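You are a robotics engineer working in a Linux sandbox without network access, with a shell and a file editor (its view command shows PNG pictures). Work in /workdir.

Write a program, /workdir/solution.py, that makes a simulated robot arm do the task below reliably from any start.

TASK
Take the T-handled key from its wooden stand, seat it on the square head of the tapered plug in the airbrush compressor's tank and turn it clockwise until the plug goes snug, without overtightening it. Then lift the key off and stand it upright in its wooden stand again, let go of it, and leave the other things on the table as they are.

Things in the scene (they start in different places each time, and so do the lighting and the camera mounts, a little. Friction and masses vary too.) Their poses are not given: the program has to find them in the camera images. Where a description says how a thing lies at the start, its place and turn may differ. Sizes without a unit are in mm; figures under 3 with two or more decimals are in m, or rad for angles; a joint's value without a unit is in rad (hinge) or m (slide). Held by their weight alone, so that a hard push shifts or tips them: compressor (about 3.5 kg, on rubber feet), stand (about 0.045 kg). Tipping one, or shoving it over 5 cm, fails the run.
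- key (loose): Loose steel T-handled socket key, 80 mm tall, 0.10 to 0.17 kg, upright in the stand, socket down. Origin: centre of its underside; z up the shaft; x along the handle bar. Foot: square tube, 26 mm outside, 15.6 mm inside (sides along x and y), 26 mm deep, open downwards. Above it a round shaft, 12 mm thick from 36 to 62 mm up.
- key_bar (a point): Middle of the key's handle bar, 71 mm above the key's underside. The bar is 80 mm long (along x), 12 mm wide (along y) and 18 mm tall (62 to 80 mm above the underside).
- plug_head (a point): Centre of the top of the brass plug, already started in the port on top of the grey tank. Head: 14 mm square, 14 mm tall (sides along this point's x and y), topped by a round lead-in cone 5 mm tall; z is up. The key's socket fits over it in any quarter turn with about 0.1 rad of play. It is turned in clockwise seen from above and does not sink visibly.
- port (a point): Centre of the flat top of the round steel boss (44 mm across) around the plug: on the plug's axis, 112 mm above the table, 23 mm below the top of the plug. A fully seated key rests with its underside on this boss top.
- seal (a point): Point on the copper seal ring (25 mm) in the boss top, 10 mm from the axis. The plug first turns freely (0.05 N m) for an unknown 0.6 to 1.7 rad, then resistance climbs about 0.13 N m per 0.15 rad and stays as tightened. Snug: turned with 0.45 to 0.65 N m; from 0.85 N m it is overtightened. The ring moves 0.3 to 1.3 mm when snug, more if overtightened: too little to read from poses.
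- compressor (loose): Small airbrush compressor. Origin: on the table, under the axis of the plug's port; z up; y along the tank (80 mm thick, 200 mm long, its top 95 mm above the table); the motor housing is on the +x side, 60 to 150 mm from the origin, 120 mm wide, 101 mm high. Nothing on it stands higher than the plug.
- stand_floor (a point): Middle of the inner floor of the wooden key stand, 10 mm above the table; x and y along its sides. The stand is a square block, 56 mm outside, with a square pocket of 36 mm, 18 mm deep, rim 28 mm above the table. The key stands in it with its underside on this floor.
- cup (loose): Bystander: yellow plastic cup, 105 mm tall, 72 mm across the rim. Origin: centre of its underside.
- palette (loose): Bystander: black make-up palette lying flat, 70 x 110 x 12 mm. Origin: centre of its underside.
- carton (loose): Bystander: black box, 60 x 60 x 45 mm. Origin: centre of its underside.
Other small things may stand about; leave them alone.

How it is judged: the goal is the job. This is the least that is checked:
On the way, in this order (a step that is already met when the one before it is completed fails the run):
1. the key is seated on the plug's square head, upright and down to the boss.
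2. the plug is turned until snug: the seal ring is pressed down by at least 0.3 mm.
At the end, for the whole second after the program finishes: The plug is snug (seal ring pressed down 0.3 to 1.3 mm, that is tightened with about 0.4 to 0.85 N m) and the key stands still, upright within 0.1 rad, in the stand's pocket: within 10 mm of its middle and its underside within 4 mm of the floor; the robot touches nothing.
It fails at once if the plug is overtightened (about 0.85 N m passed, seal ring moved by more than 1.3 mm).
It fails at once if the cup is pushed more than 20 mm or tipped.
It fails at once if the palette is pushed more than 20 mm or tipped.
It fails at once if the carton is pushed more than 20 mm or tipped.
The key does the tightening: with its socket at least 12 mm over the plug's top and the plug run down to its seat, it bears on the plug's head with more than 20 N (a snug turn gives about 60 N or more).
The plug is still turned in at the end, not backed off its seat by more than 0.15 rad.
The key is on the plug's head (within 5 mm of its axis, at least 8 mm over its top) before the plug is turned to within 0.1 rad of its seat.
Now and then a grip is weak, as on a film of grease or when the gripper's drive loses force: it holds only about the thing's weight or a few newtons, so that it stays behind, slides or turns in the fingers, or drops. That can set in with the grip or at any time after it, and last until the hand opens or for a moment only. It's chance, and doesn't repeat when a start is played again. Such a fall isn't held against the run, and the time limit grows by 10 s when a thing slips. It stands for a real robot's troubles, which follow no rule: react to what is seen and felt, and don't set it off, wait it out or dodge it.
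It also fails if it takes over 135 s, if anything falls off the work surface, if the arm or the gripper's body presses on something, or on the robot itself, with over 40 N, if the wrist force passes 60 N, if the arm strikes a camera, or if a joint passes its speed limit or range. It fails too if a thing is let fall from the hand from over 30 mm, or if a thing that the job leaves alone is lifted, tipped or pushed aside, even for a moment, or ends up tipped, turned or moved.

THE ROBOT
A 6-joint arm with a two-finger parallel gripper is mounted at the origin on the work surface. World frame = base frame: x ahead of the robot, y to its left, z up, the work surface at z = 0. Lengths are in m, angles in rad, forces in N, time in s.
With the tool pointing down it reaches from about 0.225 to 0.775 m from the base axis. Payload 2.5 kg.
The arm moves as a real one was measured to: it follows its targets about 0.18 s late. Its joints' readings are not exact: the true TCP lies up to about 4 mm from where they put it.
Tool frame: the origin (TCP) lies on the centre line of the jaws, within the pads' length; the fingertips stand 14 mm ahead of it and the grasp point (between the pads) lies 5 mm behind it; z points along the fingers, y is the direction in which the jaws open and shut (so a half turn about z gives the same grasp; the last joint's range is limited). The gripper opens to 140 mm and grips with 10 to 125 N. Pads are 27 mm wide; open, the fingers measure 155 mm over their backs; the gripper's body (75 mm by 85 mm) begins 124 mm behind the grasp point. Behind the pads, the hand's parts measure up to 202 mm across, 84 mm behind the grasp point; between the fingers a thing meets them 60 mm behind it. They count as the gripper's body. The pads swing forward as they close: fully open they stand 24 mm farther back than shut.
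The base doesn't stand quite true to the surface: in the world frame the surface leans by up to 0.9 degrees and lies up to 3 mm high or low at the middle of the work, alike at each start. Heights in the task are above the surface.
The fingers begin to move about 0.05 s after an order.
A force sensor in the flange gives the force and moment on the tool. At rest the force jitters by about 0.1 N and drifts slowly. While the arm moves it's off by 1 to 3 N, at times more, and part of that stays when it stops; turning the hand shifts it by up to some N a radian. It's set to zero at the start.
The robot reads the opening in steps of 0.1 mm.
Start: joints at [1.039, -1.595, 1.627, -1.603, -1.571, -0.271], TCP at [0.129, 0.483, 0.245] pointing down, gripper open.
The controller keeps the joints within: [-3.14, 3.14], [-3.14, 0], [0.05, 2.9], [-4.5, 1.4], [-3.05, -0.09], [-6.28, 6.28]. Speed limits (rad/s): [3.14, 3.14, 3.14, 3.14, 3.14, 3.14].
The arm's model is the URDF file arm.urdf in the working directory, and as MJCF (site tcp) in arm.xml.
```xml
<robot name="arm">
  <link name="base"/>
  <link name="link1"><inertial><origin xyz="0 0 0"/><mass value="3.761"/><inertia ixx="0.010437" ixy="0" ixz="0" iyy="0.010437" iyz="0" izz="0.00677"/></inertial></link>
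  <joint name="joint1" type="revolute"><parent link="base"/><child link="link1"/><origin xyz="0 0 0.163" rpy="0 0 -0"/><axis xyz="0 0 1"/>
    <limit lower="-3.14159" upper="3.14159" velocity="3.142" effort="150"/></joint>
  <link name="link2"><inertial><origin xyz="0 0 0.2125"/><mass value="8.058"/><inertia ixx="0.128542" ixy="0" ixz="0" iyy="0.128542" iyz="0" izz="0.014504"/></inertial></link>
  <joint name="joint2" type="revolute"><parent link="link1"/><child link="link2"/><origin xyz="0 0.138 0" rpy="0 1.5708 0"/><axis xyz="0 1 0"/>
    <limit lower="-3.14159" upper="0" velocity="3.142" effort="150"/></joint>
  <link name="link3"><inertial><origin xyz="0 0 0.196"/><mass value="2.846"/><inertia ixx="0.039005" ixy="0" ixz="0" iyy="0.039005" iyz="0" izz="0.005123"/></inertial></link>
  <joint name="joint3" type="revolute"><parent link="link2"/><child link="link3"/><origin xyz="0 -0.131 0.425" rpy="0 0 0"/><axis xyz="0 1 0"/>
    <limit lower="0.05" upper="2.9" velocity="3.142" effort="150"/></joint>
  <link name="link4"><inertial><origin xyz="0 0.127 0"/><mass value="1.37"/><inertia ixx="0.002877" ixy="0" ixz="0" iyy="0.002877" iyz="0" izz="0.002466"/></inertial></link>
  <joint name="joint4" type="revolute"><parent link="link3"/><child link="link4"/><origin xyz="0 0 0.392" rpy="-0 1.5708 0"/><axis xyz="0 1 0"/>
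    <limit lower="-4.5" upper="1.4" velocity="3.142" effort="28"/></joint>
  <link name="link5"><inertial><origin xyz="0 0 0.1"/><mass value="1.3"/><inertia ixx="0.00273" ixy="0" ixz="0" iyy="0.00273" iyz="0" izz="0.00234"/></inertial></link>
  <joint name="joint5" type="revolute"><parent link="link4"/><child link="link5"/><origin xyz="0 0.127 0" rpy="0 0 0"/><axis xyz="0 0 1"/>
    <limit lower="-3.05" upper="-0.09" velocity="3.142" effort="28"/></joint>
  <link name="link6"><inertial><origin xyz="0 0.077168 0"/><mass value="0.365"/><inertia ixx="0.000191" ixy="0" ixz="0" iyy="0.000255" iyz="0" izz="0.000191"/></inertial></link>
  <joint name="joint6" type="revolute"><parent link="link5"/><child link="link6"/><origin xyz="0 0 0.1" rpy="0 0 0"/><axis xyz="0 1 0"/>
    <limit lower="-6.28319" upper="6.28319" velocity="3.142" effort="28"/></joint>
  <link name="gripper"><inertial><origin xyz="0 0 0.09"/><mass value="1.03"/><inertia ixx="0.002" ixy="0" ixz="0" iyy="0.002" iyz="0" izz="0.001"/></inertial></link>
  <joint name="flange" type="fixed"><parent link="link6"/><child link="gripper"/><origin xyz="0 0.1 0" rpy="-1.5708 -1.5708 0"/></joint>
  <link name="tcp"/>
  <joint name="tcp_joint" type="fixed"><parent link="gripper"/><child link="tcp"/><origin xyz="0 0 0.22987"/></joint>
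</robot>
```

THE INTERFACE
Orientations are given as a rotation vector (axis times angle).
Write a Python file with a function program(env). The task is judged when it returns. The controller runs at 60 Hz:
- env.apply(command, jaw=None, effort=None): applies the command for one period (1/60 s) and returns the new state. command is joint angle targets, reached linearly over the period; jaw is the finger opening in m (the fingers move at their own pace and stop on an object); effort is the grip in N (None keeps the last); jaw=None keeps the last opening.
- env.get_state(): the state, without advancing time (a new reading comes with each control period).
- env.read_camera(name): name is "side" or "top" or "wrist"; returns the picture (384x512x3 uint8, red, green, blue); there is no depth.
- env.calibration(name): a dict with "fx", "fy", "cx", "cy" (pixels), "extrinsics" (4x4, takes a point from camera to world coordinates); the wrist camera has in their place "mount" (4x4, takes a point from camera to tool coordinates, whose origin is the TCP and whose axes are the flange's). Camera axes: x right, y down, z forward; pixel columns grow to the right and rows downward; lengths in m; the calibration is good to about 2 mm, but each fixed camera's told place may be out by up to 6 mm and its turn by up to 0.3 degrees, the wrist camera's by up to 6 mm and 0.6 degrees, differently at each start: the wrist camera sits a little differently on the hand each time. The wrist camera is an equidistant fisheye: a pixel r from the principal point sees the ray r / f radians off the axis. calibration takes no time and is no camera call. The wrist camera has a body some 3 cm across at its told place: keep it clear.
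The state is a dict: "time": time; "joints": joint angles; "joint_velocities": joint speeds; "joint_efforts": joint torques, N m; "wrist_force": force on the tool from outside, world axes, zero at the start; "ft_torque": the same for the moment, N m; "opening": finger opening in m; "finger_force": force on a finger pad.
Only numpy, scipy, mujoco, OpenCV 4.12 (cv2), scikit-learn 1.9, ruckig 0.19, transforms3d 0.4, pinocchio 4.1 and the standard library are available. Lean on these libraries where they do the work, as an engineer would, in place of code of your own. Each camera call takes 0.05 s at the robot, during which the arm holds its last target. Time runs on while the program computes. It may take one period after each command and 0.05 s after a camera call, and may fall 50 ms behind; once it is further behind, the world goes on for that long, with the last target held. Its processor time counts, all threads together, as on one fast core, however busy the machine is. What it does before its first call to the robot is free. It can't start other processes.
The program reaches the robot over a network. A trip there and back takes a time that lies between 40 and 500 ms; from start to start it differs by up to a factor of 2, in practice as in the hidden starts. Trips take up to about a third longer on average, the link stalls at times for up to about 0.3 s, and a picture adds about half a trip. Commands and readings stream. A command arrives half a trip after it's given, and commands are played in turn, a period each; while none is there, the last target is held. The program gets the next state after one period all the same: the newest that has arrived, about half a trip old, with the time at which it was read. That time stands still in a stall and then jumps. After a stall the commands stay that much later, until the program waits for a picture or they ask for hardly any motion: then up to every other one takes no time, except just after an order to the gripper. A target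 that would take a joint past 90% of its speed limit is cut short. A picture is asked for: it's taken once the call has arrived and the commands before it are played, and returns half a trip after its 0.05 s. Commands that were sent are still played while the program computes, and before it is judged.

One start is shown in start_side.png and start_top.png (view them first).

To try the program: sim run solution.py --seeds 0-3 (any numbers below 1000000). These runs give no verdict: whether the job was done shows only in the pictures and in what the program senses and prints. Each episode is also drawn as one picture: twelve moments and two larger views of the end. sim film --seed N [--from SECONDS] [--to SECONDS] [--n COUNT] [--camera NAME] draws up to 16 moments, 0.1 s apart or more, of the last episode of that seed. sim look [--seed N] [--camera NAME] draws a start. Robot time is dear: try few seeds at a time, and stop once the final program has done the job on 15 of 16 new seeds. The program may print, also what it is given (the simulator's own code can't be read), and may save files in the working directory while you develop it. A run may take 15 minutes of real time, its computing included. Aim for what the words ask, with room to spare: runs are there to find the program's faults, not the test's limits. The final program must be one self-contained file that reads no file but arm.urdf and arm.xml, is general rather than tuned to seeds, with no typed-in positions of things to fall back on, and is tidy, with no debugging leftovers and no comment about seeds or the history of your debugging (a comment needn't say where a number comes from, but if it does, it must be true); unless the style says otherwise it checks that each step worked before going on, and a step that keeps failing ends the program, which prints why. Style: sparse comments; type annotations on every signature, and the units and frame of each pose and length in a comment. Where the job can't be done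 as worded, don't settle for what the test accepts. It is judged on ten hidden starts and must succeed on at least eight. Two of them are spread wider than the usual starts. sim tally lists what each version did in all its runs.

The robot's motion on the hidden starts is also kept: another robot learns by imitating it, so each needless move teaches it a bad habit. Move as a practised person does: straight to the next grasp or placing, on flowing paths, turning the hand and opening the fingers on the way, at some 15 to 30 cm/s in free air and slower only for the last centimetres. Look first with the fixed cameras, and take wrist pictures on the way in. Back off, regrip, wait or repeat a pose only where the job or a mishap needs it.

```bash
cd /workdir; ls -la; cat arm.xml; sim --help; nproc
```

View /workdir/start_side.png

View /workdir/start_top.png

```text
total 500
drwxr-xr-x  3 agent agent   4096 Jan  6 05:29 .
drwxr-xr-x 23 root  root    4096 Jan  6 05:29 ..
-rw-r--r--  1 agent agent   2854 Jan  1  1970 arm.urdf
-rw-r--r--  1 agent agent   1910 Jan  1  1970 arm.xml
drwxr-xr-x  2 agent agent   4096 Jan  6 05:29 pics
-rw-r--r--  1 agent agent 252610 Jan  1  1970 start_side.png
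-rw-r--r--  1 agent agent 236610 Jan  1  1970 start_top.png
<mujoco model="arm">
  <compiler angle="radian" eulerseq="XYZ"/>
  <worldbody>
    <body name="link1" pos="0 0 0.163" euler="0 0 -0">
      <joint name="joint1" axis="0 0 1" range="-3.14159 3.14159" armature="2.92"/>
      <inertial pos="0 0 0" mass="3.761" fullinertia="0.010437 0.010437 0.00677 0 0 0"/>
      <body name="link2" pos="0 0.138 0" euler="0 1.5708 0">
        <joint name="joint2" axis="0 1 0" range="-3.14159 0" armature="2.93"/>
        <inertial pos="0 0 0.2125" mass="8.058" fullinertia="0.128542 0.128542 0.014504 0 0 0"/>
        <body name="link3" pos="0 -0.131 0.425" euler="0 0 0">
          <joint name="joint3" axis="0 1 0" range="0.05 2.9" armature="2.59"/>
          <inertial pos="0 0 0.196" mass="2.846" fullinertia="0.039005 0.039005 0.005123 0 0 0"/>
          <body name="link4" pos="0 0 0.392" euler="-0 1.5708 0">
            <joint name="joint4" axis="0 1 0" range="-4.5 1.4" armature="0.304"/>
            <inertial pos="0 0.127 0" mass="1.37" fullinertia="0.002877 0.002877 0.002466 0 0 0"/>
            <body name="link5" pos="0 0.127 0" euler="0 0 0">
              <joint name="joint5" axis="0 0 1" range="-3.05 -0.09" armature="0.299"/>
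              <inertial pos="0 0 0.1" mass="1.3" fullinertia="0.00273 0.00273 0.00234 0 0 0"/>
              <body name="link6" pos="0 0 0.1" euler="0 0 0">
                <joint name="joint6" axis="0 1 0" range="-6.28319 6.28319" armature="0.292"/>
                <inertial pos="0 0.077168 0" mass="0.365" fullinertia="0.000191 0.000255 0.000191 0 0 0"/>
                <body name="gripper" pos="0 0.1 0" euler="-1.5708 -1.5708 0">
                  <inertial pos="0 0 0.090" mass="1.03" diaginertia="0.002 0.002 0.001"/>
                  <site name="tcp" pos="0 0 0.22987"/>
                </body>
              </body>
            </body>
          </body>
        </body>
      </body>
    </body>
  </worldbody>
</mujoco>usage: sim [-h] {run,look,film,tally} ...

positional arguments:
  {run,look,film,tally}

options:
  -h, --help            show this help message and exit
4
```

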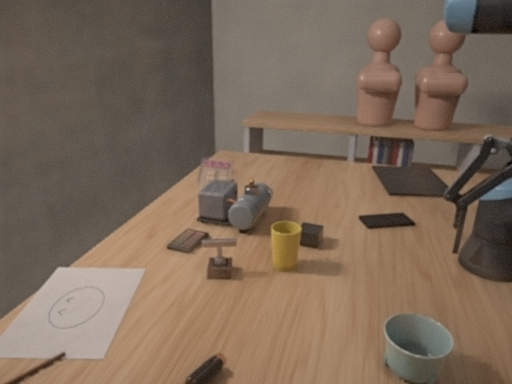

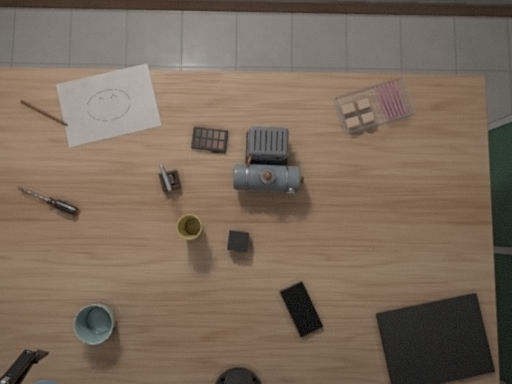

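```bash
cd /workdir; for c in run look film tally; do sim $c --help; done; ls pics; cat arm.urdf | head -5; python -V; python -c "import matplotlib; print(matplotlib.__version__)"
```

```text
usage: sim run [-h] [--seeds SEEDS] [--film] program

positional arguments:
  program

options:
  -h, --help     show this help message and exit
  --seeds SEEDS
  --film
usage: sim look [-h] [--seed SEED] [--camera CAMERA]

options:
  -h, --help       show this help message and exit
  --seed SEED
  --camera CAMERA
usage: sim film [-h] [--seed SEED] [--from START] [--to STOP] [--n N]
                [--camera CAMERA]

options:
  -h, --help       show this help message and exit
  --seed SEED
  --from START
  --to STOP
  --n N
  --camera CAMERA
usage: sim tally [-h] [program]

positional arguments:
  program

options:
  -h, --help  show this help message and exit
<robot name="arm">
  <link name="base"/>
  <link name="link1"><inertial><origin xyz="0 0 0"/><mass value="3.761"/><inertia ixx="0.010437" ixy="0" ixz="0" iyy="0.010437" iyz="0" izz="0.00677"/></inertial></link>
  <joint name="joint1" type="revolute"><parent link="base"/><child link="link1"/><origin xyz="0 0 0.163" rpy="0 0 -0"/><axis xyz="0 0 1"/>
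    <limit lower="-3.14159" upper="3.14159" velocity="3.142" effort="150"/></joint>
Python 3.13.15
Traceback (most recent call last):
  File "<string>", line 1, in <module>
    import matplotlib; print(matplotlib.__version__)
    ^^^^^^^^^^^^^^^^^
ModuleNotFoundError: No module named 'matplotlib'
```

```bash
cd /workdir; mkdir -p dev data; cat > dev/cap.py <<'E'
import numpy as np, pickle, time, os
def program(env):
    d={}
    s=env.get_state(); print(s)
    for n in ("top","side","wrist"):
        d[n]=env.read_camera(n); d[n+"_cal"]=env.calibration(n); print(n, env.get_state()["time"], d[n+"_cal"])
    d["top2"]=env.read_camera("top")
    d["state"]=s
    pickle.dump(d,open("data/cap_%d.pkl"%(time.time()*1000),"wb"))
E
sim run dev/cap.py --seeds 0-1; ls data pics; sim look --seed 2; sim look --seed 2 --camera wrist
```

```text
seed 0: ran (3.42 s)
  peaks (forces smoothed over 0.04 s; joint_speed as a share of its limit): {'wrist_N': 0.03, 'joint_speed': 0.0}
  printed:
    {'time': 0.0, 'joints': array([ 1.038696, -1.5945  ,  1.627212, -1.6035  , -1.5708  , -0.271308]), 'joint_velocities': array([ 0.00165474, -0.0007307 , -0.00269585, -0.00094779, -0.00225584,
           -0.00028882]), 'joint_efforts': array([-8.59762378e-02, -2.20641138e+01, -2.37520735e+01, -2.67654447e+00,
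            1.23190300e-02,  1.89934095e-03]), 'wrist_force': array([0., 0., 0.]), 'ft_torque': array([-4.62620944e-05, -6.50922448e-04,  3.93749758e-04]), 'finger_force': 0.0, 'opening': 0.13994399999999999}
    top 0.3583 {'fx': 400.17215832269756, 'fy': 400.17215832269756, 'cx': 248.75237559147274, 'cy': 189.85372294505478, 'extrinsics': array([[-7.32783479e-03, -9.95358895e-01,  9.59529756e-02,
             4.87725122e-01],
           [-9.99872230e-01,  5.93004727e-03, -1.48444923e-02,
             6.55726225e-05],
           [ 1.42065918e-02, -9.60494936e-02, -9.95275172e-01,
             1.23982418e+00],
           [ 0.00000000e+00,  0.00000000e+00,  0.00000000e+00,
             1.00000000e+00]])}
    side 0.9 {'fx': 421.9687178773472, 'fy': 421.9687178773472, 'cx': 260.1503758159205, 'cy': 193.19329415624014, 'extrinsics': array([[-0.97265816, -0.10035598,  0.20943919,  0.35847092],
           [-0.23111293,  0.32946627, -0.91544459,  1.03703235],
           [ 0.02286719, -0.93881876, -0.34365162,  0.49528228],
           [ 0.        ,  0.        ,  0.        ,  1.        ]])}
    wrist 1.4167 {'fx': 311.3557831915355, 'fy': 311.3557831915355, 'cx': 251.55490601963876, 'cy': 190.21416748066991, 'mount': array([[ 2.67866673e-04, -9.76749092e-01, -2.14385494e-01,
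             7.12414199e-02],
           [ 9.99999595e-01,  4.45779328e-04, -7.81526705e-04,
             1.64550020e-02],
           [ 8.58924121e-04, -2.14385198e-01,  9.76748816e-01,
            -2.10411091e-01],
           [ 0.00000000e+00,  0.00000000e+00,  0.00000000e+00,
             1.00000000e+00]])}
seed 1: ran (2.86 s)
  peaks (forces smoothed over 0.04 s; joint_speed as a share of its limit): {'wrist_N': 0.03, 'joint_speed': 0.0}
  printed:
    {'time': 0.0, 'joints': array([ 1.038696, -1.5945  ,  1.6272  , -1.6035  , -1.5708  , -0.271296]), 'joint_velocities': array([-2.09363515e-04,  5.83360486e-04, -2.29826860e-03,  6.19213824e-05,
            2.93137187e-03,  2.06325192e-03]), 'joint_efforts': array([-8.49474340e-02, -2.20703350e+01, -2.37497254e+01, -2.67583992e+00,
            1.75615854e-02,  4.41962898e-03]), 'wrist_force': array([0., 0., 0.]), 'ft_torque': array([0.00754456, 0.00502942, 0.00284287]), 'finger_force': 0.0, 'opening': 0.13994399999999999}
    top 0.2667 {'fx': 400.17215832269756, 'fy': 400.17215832269756, 'cx': 248.75237559147274, 'cy': 189.85372294505478, 'extrinsics': array([[-0.02007983, -0.99422354,  0.1054341 ,  0.47026213],
           [-0.99975511,  0.01898594, -0.01136874,  0.01089386],
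           [ 0.0093013 , -0.10563657, -0.9943613 ,  1.26078915],
           [ 0.        ,  0.        ,  0.        ,  1.        ]])}
    side 0.6833 {'fx': 421.9687178773472, 'fy': 421.9687178773472, 'cx': 260.1503758159205, 'cy': 193.19329415624014, 'extrinsics': array([[-0.97693701, -0.06003868,  0.20491322,  0.35806697],
           [-0.21290092,  0.34735858, -0.91324434,  1.05153567],
           [-0.01634838, -0.93580841, -0.35212974,  0.50952603],
           [ 0.        ,  0.        ,  0.        ,  1.        ]])}
    wrist 1.0667 {'fx': 311.3557831915355, 'fy': 311.3557831915355, 'cx': 251.55490601963876, 'cy': 190.21416748066991, 'mount': array([[ 2.67866673e-04, -9.76749092e-01, -2.14385494e-01,
             7.12409339e-02],
           [ 9.99999595e-01,  4.45779328e-04, -7.81526705e-04,
             1.64582233e-02],
           [ 8.58924121e-04, -2.14385198e-01,  9.76748816e-01,
            -2.10415326e-01],
           [ 0.00000000e+00,  0.00000000e+00,  0.00000000e+00,
             1.00000000e+00]])}
2 run
data:
cap_1799213375542.pkl
cap_1799213376007.pkl

pics:
picture: /workdir/pics/look_1.png
picture: /workdir/pics/look_2.png
```

```bash
cd /workdir; for s in 3 4 5 6 7 8 9 10 11 12 13 14; do sim look --seed $s --camera top; done; ls pics; python -c "
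import cv2;print(cv2.imread('pics/look_1.png').shape,cv2.imread('pics/look_3.png').shape)"
```

View /workdir/pics/look_1.png

View /workdir/pics/look_2.png

```text
picture: /workdir/pics/look_3.png
picture: /workdir/pics/look_4.png
picture: /workdir/pics/look_5.png
picture: /workdir/pics/look_6.png
picture: /workdir/pics/look_7.png
picture: /workdir/pics/look_8.png
picture: /workdir/pics/look_9.png
picture: /workdir/pics/look_10.png
picture: /workdir/pics/look_11.png
picture: /workdir/pics/look_12.png
picture: /workdir/pics/look_13.png
picture: /workdir/pics/look_14.png
look_1.png
look_10.png
look_11.png
look_12.png
look_13.png
look_14.png
look_2.png
look_3.png
look_4.png
look_5.png
look_6.png
look_7.png
look_8.png
look_9.png
(384, 512, 3) (384, 512, 3)
```

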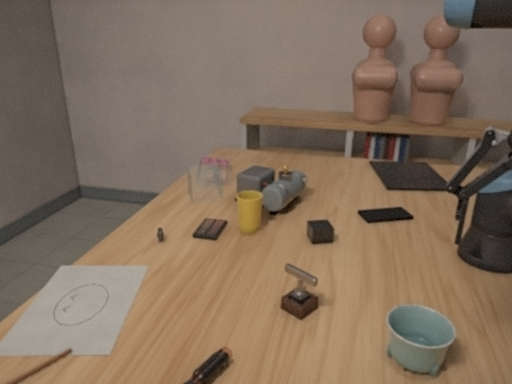

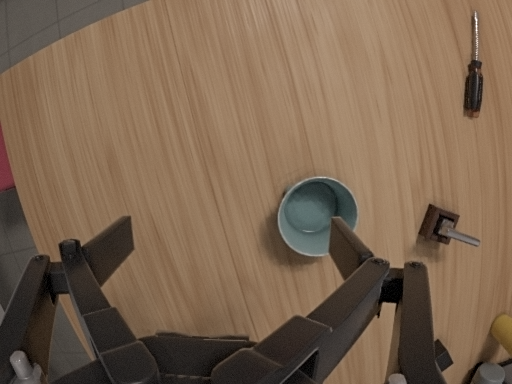

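```bash
cd /workdir; python -c "
import cv2,numpy as np
ims=[cv2.imread(f'pics/look_{i}.png') for i in range(3,15)]
cv2.imwrite('data/m.png',np.vstack([np.hstack(ims[i:i+3]) for i in range(0,12,3)]))
import pickle,glob
o=[]
for f in sorted(glob.glob('data/cap*')):
    d=pickle.load(open(f,'rb'));o.append(cv2.resize(d['top'][100:290,110:370,::-1],None,fx=4,fy=4,interpolation=cv2.INTER_CUBIC))
    print((d['top'].astype(float)-d['top2']).std())
cv2.imwrite('data/m2.png',np.vstack(o))
"
```

View /workdir/data/m.png

View /workdir/data/m2.png

```text
2.237056451436119
2.2283709957272753
```

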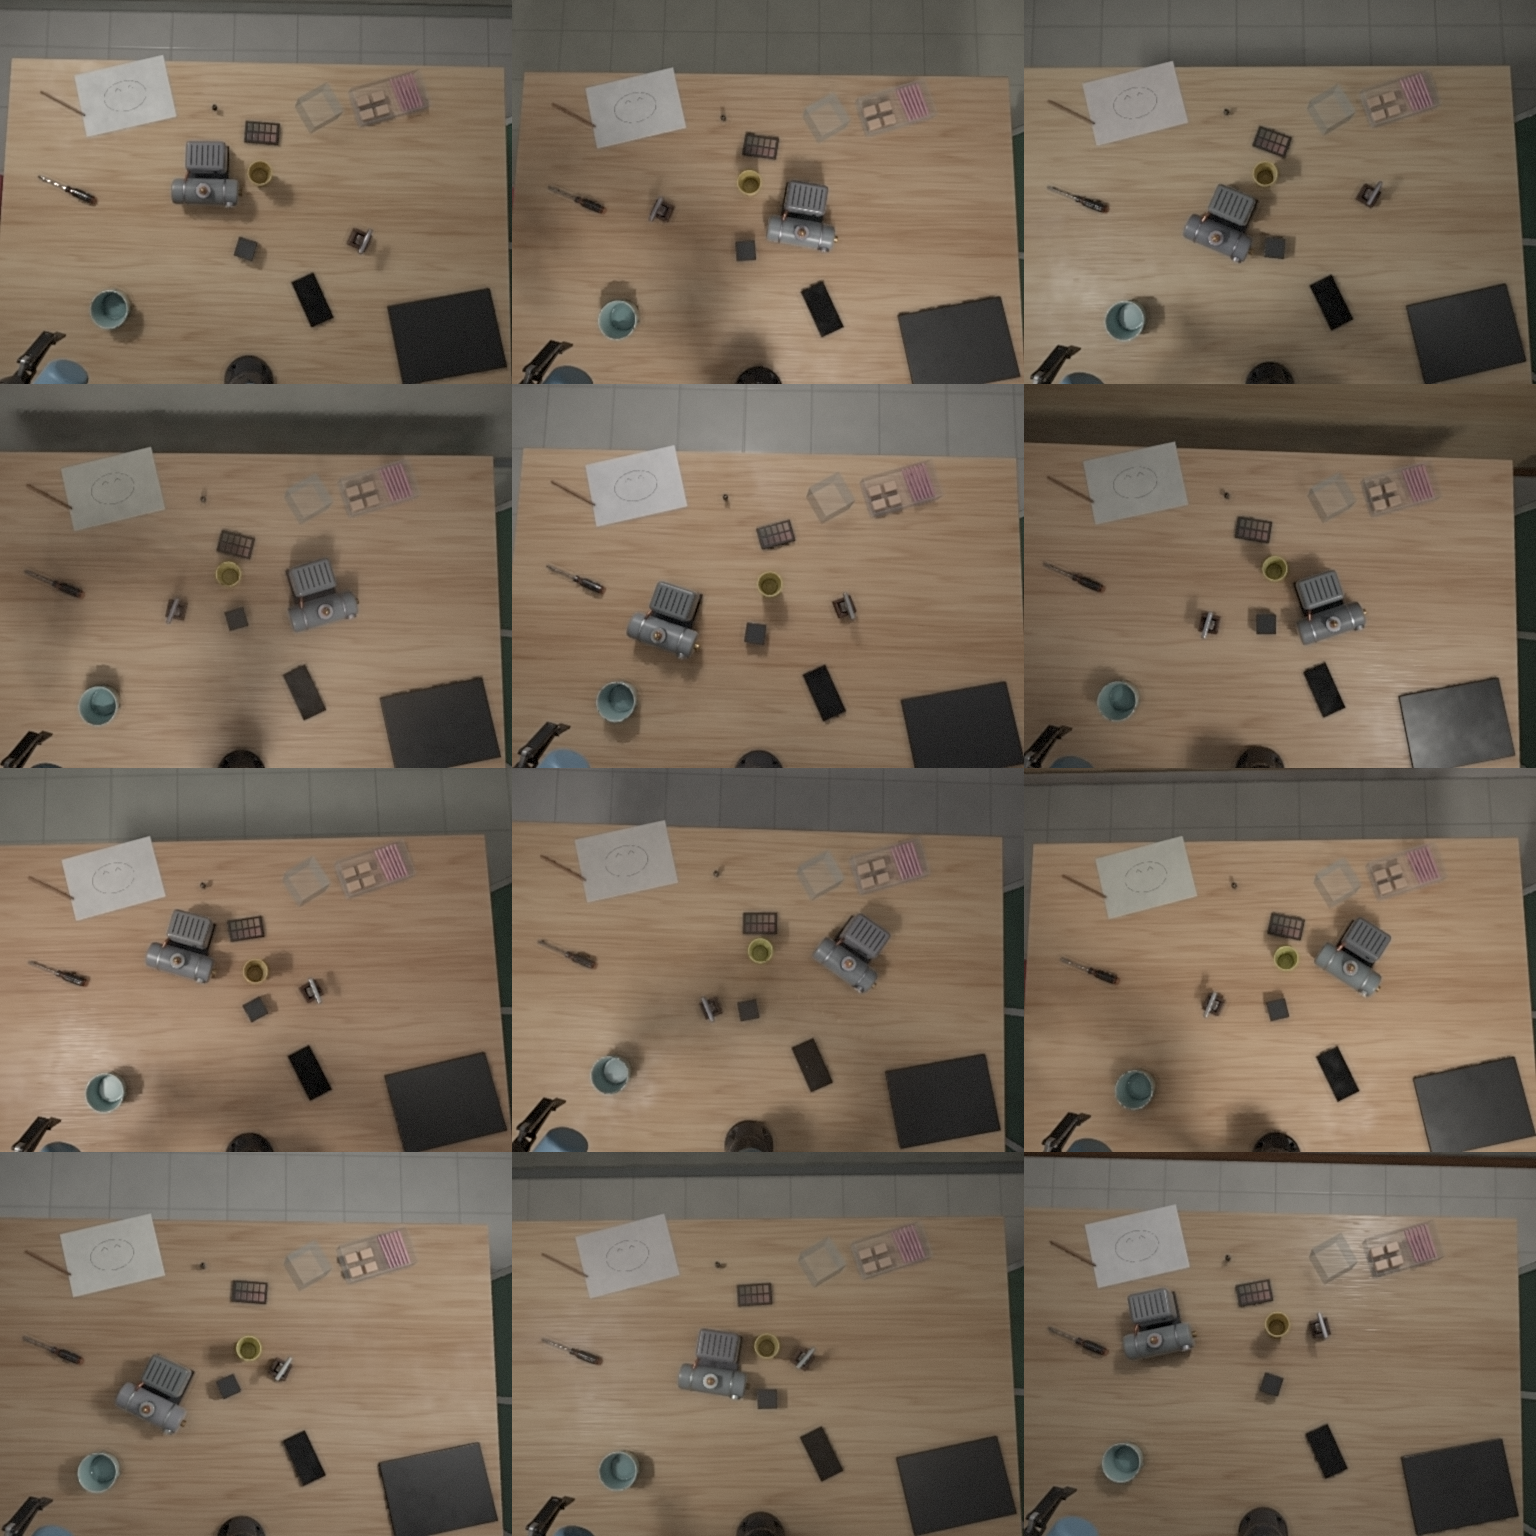

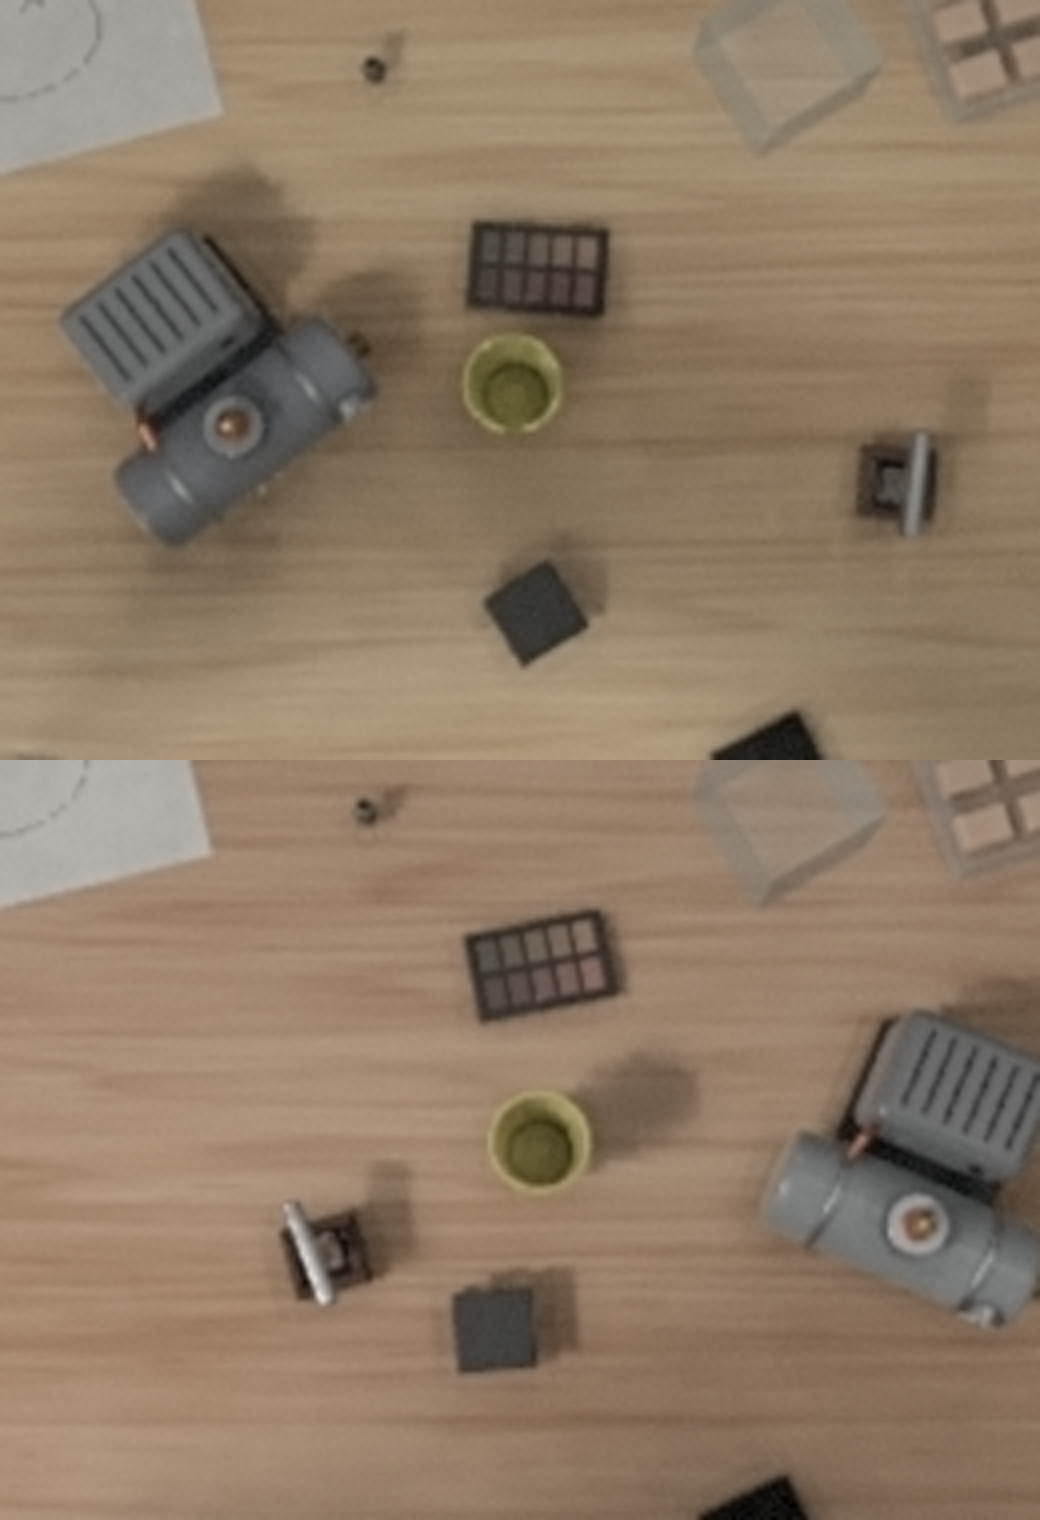

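```bash
cd /workdir; mkdir -p data/top; time (for s in $(seq 0 79); do p=$(sim look --seed $s --camera top | awk '{print $2}'); mv $p data/top/$s.png; done); ls pics | wc -l
```

```text
14

real	1m58.185s
user	0m1.972s
sys	0m0.594s
```

```bash
cd /workdir; cat > dev/det.py <<'E'
import numpy as np, cv2, pickle, glob, time
from dataclasses import dataclass
from scipy.spatial.transform import Rotation as Rot
@dataclass
class View:
    image: np.ndarray
    cal: dict
    pose: np.ndarray
    fisheye: bool
    def project(self, pts):
        p=(pts-self.pose[:3,3])@self.pose[:3,:3]
        if self.fisheye:
            r=np.maximum(np.hypot(p[...,0],p[...,1]),1e-9); k=np.arctan2(r,p[...,2])/r
        else: k=1/p[...,2]
        return np.stack([self.cal['fx']*p[...,0]*k+self.cal['cx'],self.cal['fy']*p[...,1]*k+self.cal['cy']],-1)
    def sample(self, pts, image=None):
        uv=self.project(pts).astype(np.float32)
        return cv2.remap(self.image if image is None else image,uv[...,0],uv[...,1],cv2.INTER_LINEAR,borderMode=cv2.BORDER_REPLICATE)
STEP=0.003
GX,GY=np.meshgrid(np.arange(0.15,0.85,STEP),np.arange(-0.62,0.62,STEP),indexing='ij')
def plan(v,z): return v.sample(np.dstack([GX,GY,np.full_like(GX,z)])).astype(np.float32)+1
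def kernel(yaw,inside,half):
    a=np.arange(-half,half+1)*STEP
    x,y=np.meshgrid(a,a,indexing='ij'); c,s=np.cos(yaw),np.sin(yaw)
    k=inside(c*x+s*y,-s*x+c*y).astype(np.float32); return k/k.sum()
def mean(im,yaw,inside,half): return cv2.filter2D(im,-1,kernel(yaw,inside,half),borderType=cv2.BORDER_REPLICATE)
def survey(v):
    hi=plan(v,0.1); wood=np.median(hi.reshape(-1,3)[::7],0)
    def grey(p): return np.log(p[...,2]/p[...,0]*wood[0]/wood[2])
    reach=(np.hypot(GX,GY)>0.22)&(np.hypot(GX,GY)<0.8)
    g=np.clip(grey(hi)/0.35,0,1)*np.clip((hi[...,2]/wood[2]-0.55)/0.2,0,1)*np.clip((1.05-hi[...,0]/wood[0])/0.2,0,1)
    g=g.astype(np.float32)
    boss=plan(v,0.122); gb=np.clip(grey(boss),-0.3,0.45)
    ring=mean(gb,0,lambda x,y:(np.hypot(x,y)>0.016)&(np.hypot(x,y)<0.033),11)-mean(gb,0,lambda x,y:np.hypot(x,y)<0.009,4)
    body=mean(g,0,lambda x,y:(np.hypot(x,y)>0.02)&(np.hypot(x,y)<0.04),14)
    sc=ring*body*reach
    i=np.unravel_index(sc.argmax(),sc.shape); plug=np.array([GX[i],GY[i]]); ps=sc[i]
    far=np.hypot(GX-plug[0],GY-plug[1]); ps2=sc[far>0.03].max()
    low=plan(v,0.024); top=plan(v,0.078)
    L=np.log(low[...,0]); 
    sq=lambda x,y:np.maximum(abs(x),abs(y))
    B=np.log(top[...,2]); G=np.clip(grey(top),0,0.4)
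    best=np.full(GX.shape,-9.);by=np.zeros(GX.shape);
    dark=mean(L,0,lambda x,y:(np.hypot(x,y)>0.045)&(np.hypot(x,y)<0.055),19)-mean(L,0,lambda x,y:(np.hypot(x,y)<0.028),10)
    for yaw in np.arange(0,np.pi,np.pi/24):
        bar=lambda x,y:(abs(x)<0.038)&(abs(y)<0.005)
        fl=lambda x,y:(abs(x)<0.026)&(abs(y)>0.009)&(abs(y)<0.017)
        en=lambda x,y:(abs(x)<0.038)&(abs(x)>0.03)&(abs(y)<0.005)
        ef=lambda x,y:(abs(x)<0.052)&(abs(x)>0.034)&(abs(y)>0.009)&(abs(y)<0.02)
        r=mean(B,yaw,bar,14)-mean(B,yaw,fl,14)
        e=mean(G,yaw,bar,14)-mean(G,yaw,ef,19)
        s=np.clip(r,0,0.5)*np.clip(e,0,0.25)
        by[s>best]=yaw; best=np.maximum(best,s)
    sc=best*np.clip(dark,0,None)*reach*(far>0.1)
    i=np.unravel_index(sc.argmax(),sc.shape); key=np.array([GX[i],GY[i],by[i]])
    ks2=sc[np.hypot(GX-key[0],GY-key[1])>0.04].max()
    return plug,ps,ps2,key,sc[i],ks2
if __name__=="__main__":
    d=pickle.load(open(sorted(glob.glob('data/cap*'))[0],'rb')); cal=d['top_cal']
    out=[]
    for s in range(80):
        im=cv2.imread(f'data/top/{s}.png')[...,::-1].copy()
        v=View(im,cal,cal['extrinsics'],False); t=time.time()
        plug,ps,ps2,key,ks,ks2=survey(v)
        print(s,plug.round(3),'%.3f %.3f'%(ps,ps2),key.round(3),'%.4f %.4f'%(ks,ks2),'%.2f'%(time.time()-t))
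        a=np.arange(0.06,-0.06,-0.0015);x,y=np.meshgrid(a,a,indexing='ij')
        c,sn=np.cos(key[2]),np.sin(key[2])
        out.append(np.hstack([v.sample(np.dstack([x+plug[0],y+plug[1],x*0+0.122])),v.sample(np.dstack([c*x-sn*y+key[0],sn*x+c*y+key[1],x*0+0.078]))]))
    cv2.imwrite('data/m.png',np.vstack([np.hstack(out[i:i+8]) for i in range(0,80,8)])[...,::-1])
E
python dev/det.py
```

View /workdir/data/m.png

```text
0 [ 0.513 -0.257] 0.394 0.224 [ 0.21  -0.191  1.963] 0.1328 0.1007 0.38
1 [0.549 0.226] 0.377 0.197 [ 0.501 -0.266  0.   ] 0.0737 0.0601 0.38
2 [ 0.558 -0.176] 0.391 0.186 [ 0.216 -0.182  1.963] 0.0938 0.0719 0.37
3 [0.594 0.13 ] 0.286 0.136 [ 0.231 -0.206  1.963] 0.0936 0.0747 0.37
4 [ 0.468 -0.116] 0.280 0.179 [ 0.204 -0.2    1.963] 0.0750 0.0730 0.37
5 [0.459 0.16 ] 0.306 0.201 [ 0.294 -0.161  2.094] 0.1189 0.1002 0.37
6 [ 0.48  -0.218] 0.265 0.124 [0.495 0.223 2.749] 0.0511 0.0195 0.37
7 [0.423 0.289] 0.323 0.168 [ 0.492 -0.26   0.262] 0.0822 0.0662 0.38
8 [ 0.447 -0.17 ] 0.283 0.160 [ 0.213 -0.17   1.963] 0.0962 0.0811 0.38
9 [0.588 0.202] 0.331 0.231 [ 0.219 -0.2    1.963] 0.1103 0.0879 0.39
10 [ 0.57  -0.251] 0.348 0.160 [0.45  0.157 0.393] 0.0642 0.0140 0.38
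11 [ 0.558 -0.221] 0.358 0.214 [ 0.216 -0.212  1.963] 0.0721 0.0694 0.38
12 [0.408 0.289] 0.381 0.196 [ 0.213 -0.182  1.963] 0.0670 0.0592 0.38
13 [0.483 0.145] 0.324 0.166 [ 0.546 -0.134  2.356] 0.0485 0.0163 0.39
14 [0.603 0.337] 0.326 0.177 [ 0.639 -0.152  0.262] 0.0753 0.0546 0.38
15 [ 0.459 -0.212] 0.254 0.093 [0.468 0.229 2.88 ] 0.0464 0.0075 0.38
16 [0.42  0.259] 0.345 0.193 [ 0.549 -0.185  0.262] 0.0664 0.0446 0.37
17 [ 0.462 -0.212] 0.346 0.159 [0.459 0.322 0.   ] 0.0333 0.0116 0.37
18 [0.654 0.169] 0.360 0.228 [ 0.486 -0.11   0.131] 0.0656 0.0485 0.37
19 [0.558 0.247] 0.337 0.144 [ 0.492 -0.257  0.   ] 0.0498 0.0163 0.38
20 [0.534 0.241] 0.376 0.213 [ 0.408 -0.218  0.524] 0.0428 0.0167 0.37
21 [ 0.51  -0.167] 0.327 0.180 [0.567 0.202 2.88 ] 0.0580 0.0456 0.38
22 [0.549 0.319] 0.348 0.144 [ 0.504 -0.272  0.393] 0.0719 0.0613 0.37
23 [ 0.609 -0.191] 0.283 0.158 [ 0.234 -0.185  1.963] 0.0746 0.0717 0.37
24 [0.471 0.274] 0.333 0.199 [ 0.204 -0.203  1.963] 0.0683 0.0565 0.36
25 [ 0.561 -0.329] 0.281 0.088 [0.402 0.253 0.262] 0.0534 0.0107 0.36
26 [ 0.531 -0.206] 0.280 0.166 [0.531 0.193 2.88 ] 0.0727 0.0191 0.36
27 [0.651 0.184] 0.289 0.137 [ 0.303 -0.17   1.963] 0.0701 0.0680 0.37
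28 [ 0.468 -0.266] 0.283 0.130 [ 0.201 -0.203  1.963] 0.0720 0.0576 0.37
29 [ 0.396 -0.224] 0.347 0.138 [0.435 0.19  0.   ] 0.0735 0.0254 0.37
30 [ 0.42  -0.239] 0.351 0.183 [0.429 0.226 2.749] 0.0497 0.0396 0.37
31 [0.402 0.19 ] 0.348 0.210 [ 0.6   -0.179  2.749] 0.0787 0.0569 0.37
32 [0.633 0.298] 0.326 0.190 [ 0.459 -0.179  0.262] 0.0559 0.0474 0.35
33 [0.483 0.205] 0.368 0.197 [ 0.225 -0.203  1.963] 0.0984 0.0804 0.37
34 [ 0.447 -0.212] 0.316 0.130 [0.543 0.22  0.524] 0.0553 0.0096 0.36
35 [0.423 0.091] 0.317 0.133 [ 0.531 -0.308  0.654] 0.0442 0.0072 0.37
36 [ 0.498 -0.311] 0.313 0.142 [0.522 0.316 0.524] 0.0592 0.0162 0.36
37 [0.417 0.16 ] 0.375 0.171 [ 0.576 -0.248  2.487] 0.0877 0.0859 0.37
38 [ 0.459 -0.323] 0.315 0.127 [0.624 0.118 0.   ] 0.0449 0.0129 0.37
39 [0.585 0.145] 0.353 0.193 [ 0.522 -0.224  2.749] 0.0764 0.0663 0.37
40 [0.468 0.184] 0.253 0.140 [ 0.486 -0.209  3.011] 0.0554 0.0123 0.37
41 [ 0.516 -0.155] 0.339 0.157 [0.63  0.133 0.   ] 0.0565 0.0362 0.37
42 [ 0.522 -0.248] 0.350 0.117 [0.6   0.232 0.262] 0.0471 0.0124 0.38
43 [ 0.498 -0.209] 0.379 0.190 [ 0.213 -0.191  2.094] 0.1464 0.1179 0.38
44 [ 0.459 -0.26 ] 0.317 0.218 [0.414 0.163 0.   ] 0.0748 0.0618 0.37
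45 [ 0.558 -0.233] 0.340 0.155 [0.573 0.154 0.131] 0.0751 0.0595 0.37
46 [ 0.672 -0.254] 0.328 0.191 [0.597 0.289 0.393] 0.0771 0.0563 0.37
47 [ 0.636 -0.101] 0.316 0.195 [ 0.231 -0.212  2.094] 0.1011 0.0821 0.36
48 [ 0.588 -0.143] 0.382 0.214 [0.429 0.235 0.   ] 0.0523 0.0467 0.37
49 [ 0.408 -0.149] 0.292 0.168 [0.402 0.196 0.524] 0.0548 0.0181 0.37
50 [ 0.576 -0.122] 0.381 0.176 [0.555 0.157 0.   ] 0.0691 0.0387 0.36
51 [0.603 0.088] 0.401 0.210 [ 0.3   -0.149  1.963] 0.0869 0.0666 0.37
52 [0.492 0.232] 0.312 0.149 [ 0.615 -0.23   2.356] 0.0683 0.0535 0.36
53 [0.561 0.286] 0.378 0.184 [ 0.312 -0.149  2.094] 0.0596 0.0524 0.36
54 [0.417 0.166] 0.251 0.150 [ 0.378 -0.218  2.618] 0.0541 0.0132 0.36
55 [0.483 0.265] 0.356 0.168 [ 0.534 -0.218  0.393] 0.0657 0.0481 0.36
56 [ 0.435 -0.221] 0.269 0.161 [0.489 0.217 0.   ] 0.0873 0.0363 0.36
57 [ 0.513 -0.302] 0.352 0.184 [0.393 0.25  0.393] 0.0569 0.0511 0.36
58 [0.51  0.256] 0.315 0.121 [ 0.426 -0.29   2.749] 0.0502 0.0093 0.36
59 [0.435 0.34 ] 0.341 0.145 [ 0.57  -0.053  0.393] 0.0554 0.0530 0.37
60 [0.48 0.16] 0.291 0.148 [ 0.396 -0.323  0.654] 0.0773 0.0377 0.37
61 [0.444 0.292] 0.340 0.161 [ 0.207 -0.188  1.963] 0.0826 0.0811 0.37
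62 [0.57  0.298] 0.409 0.212 [ 0.492 -0.26   0.393] 0.0593 0.0402 0.37
63 [0.501 0.256] 0.295 0.099 [ 0.594 -0.164  2.749] 0.0531 0.0362 0.37
64 [0.519 0.289] 0.372 0.235 [ 0.636 -0.329  0.262] 0.0559 0.0549 0.38
65 [0.456 0.115] 0.387 0.205 [ 0.531 -0.086  2.618] 0.0765 0.0534 0.37
66 [0.591 0.262] 0.435 0.222 [ 0.606 -0.107  2.88 ] 0.0775 0.0516 0.37
67 [0.429 0.22 ] 0.307 0.188 [ 0.201 -0.179  1.963] 0.1231 0.0827 0.38
68 [ 0.561 -0.137] 0.306 0.105 [ 0.204 -0.23   2.094] 0.0401 0.0381 0.38
69 [ 0.498 -0.206] 0.316 0.142 [0.522 0.304 0.   ] 0.0547 0.0124 0.38
70 [ 0.501 -0.293] 0.253 0.143 [0.492 0.121 2.356] 0.0499 0.0179 0.38
71 [ 0.504 -0.311] 0.208 0.089 [0.474 0.208 2.749] 0.0417 0.0127 0.38
72 [0.603 0.115] 0.315 0.133 [ 0.48  -0.305  2.618] 0.0458 0.0207 0.37
73 [0.603 0.223] 0.321 0.147 [ 0.228 -0.212  1.963] 0.0794 0.0765 0.37
74 [0.513 0.229] 0.256 0.122 [ 0.42  -0.092  0.262] 0.0782 0.0595 0.38
75 [ 0.54  -0.176] 0.313 0.172 [ 0.219 -0.209  2.094] 0.0912 0.0816 0.38
76 [ 0.435 -0.119] 0.308 0.151 [0.498 0.346 0.524] 0.0720 0.0538 0.37
77 [0.429 0.277] 0.328 0.190 [ 0.207 -0.185  1.963] 0.1215 0.0817 0.37
78 [0.45  0.208] 0.313 0.137 [ 0.615 -0.209  2.88 ] 0.0690 0.0667 0.38
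79 [0.54  0.289] 0.311 0.161 [ 0.618 -0.152  2.88 ] 0.0465 0.0067 0.38
```

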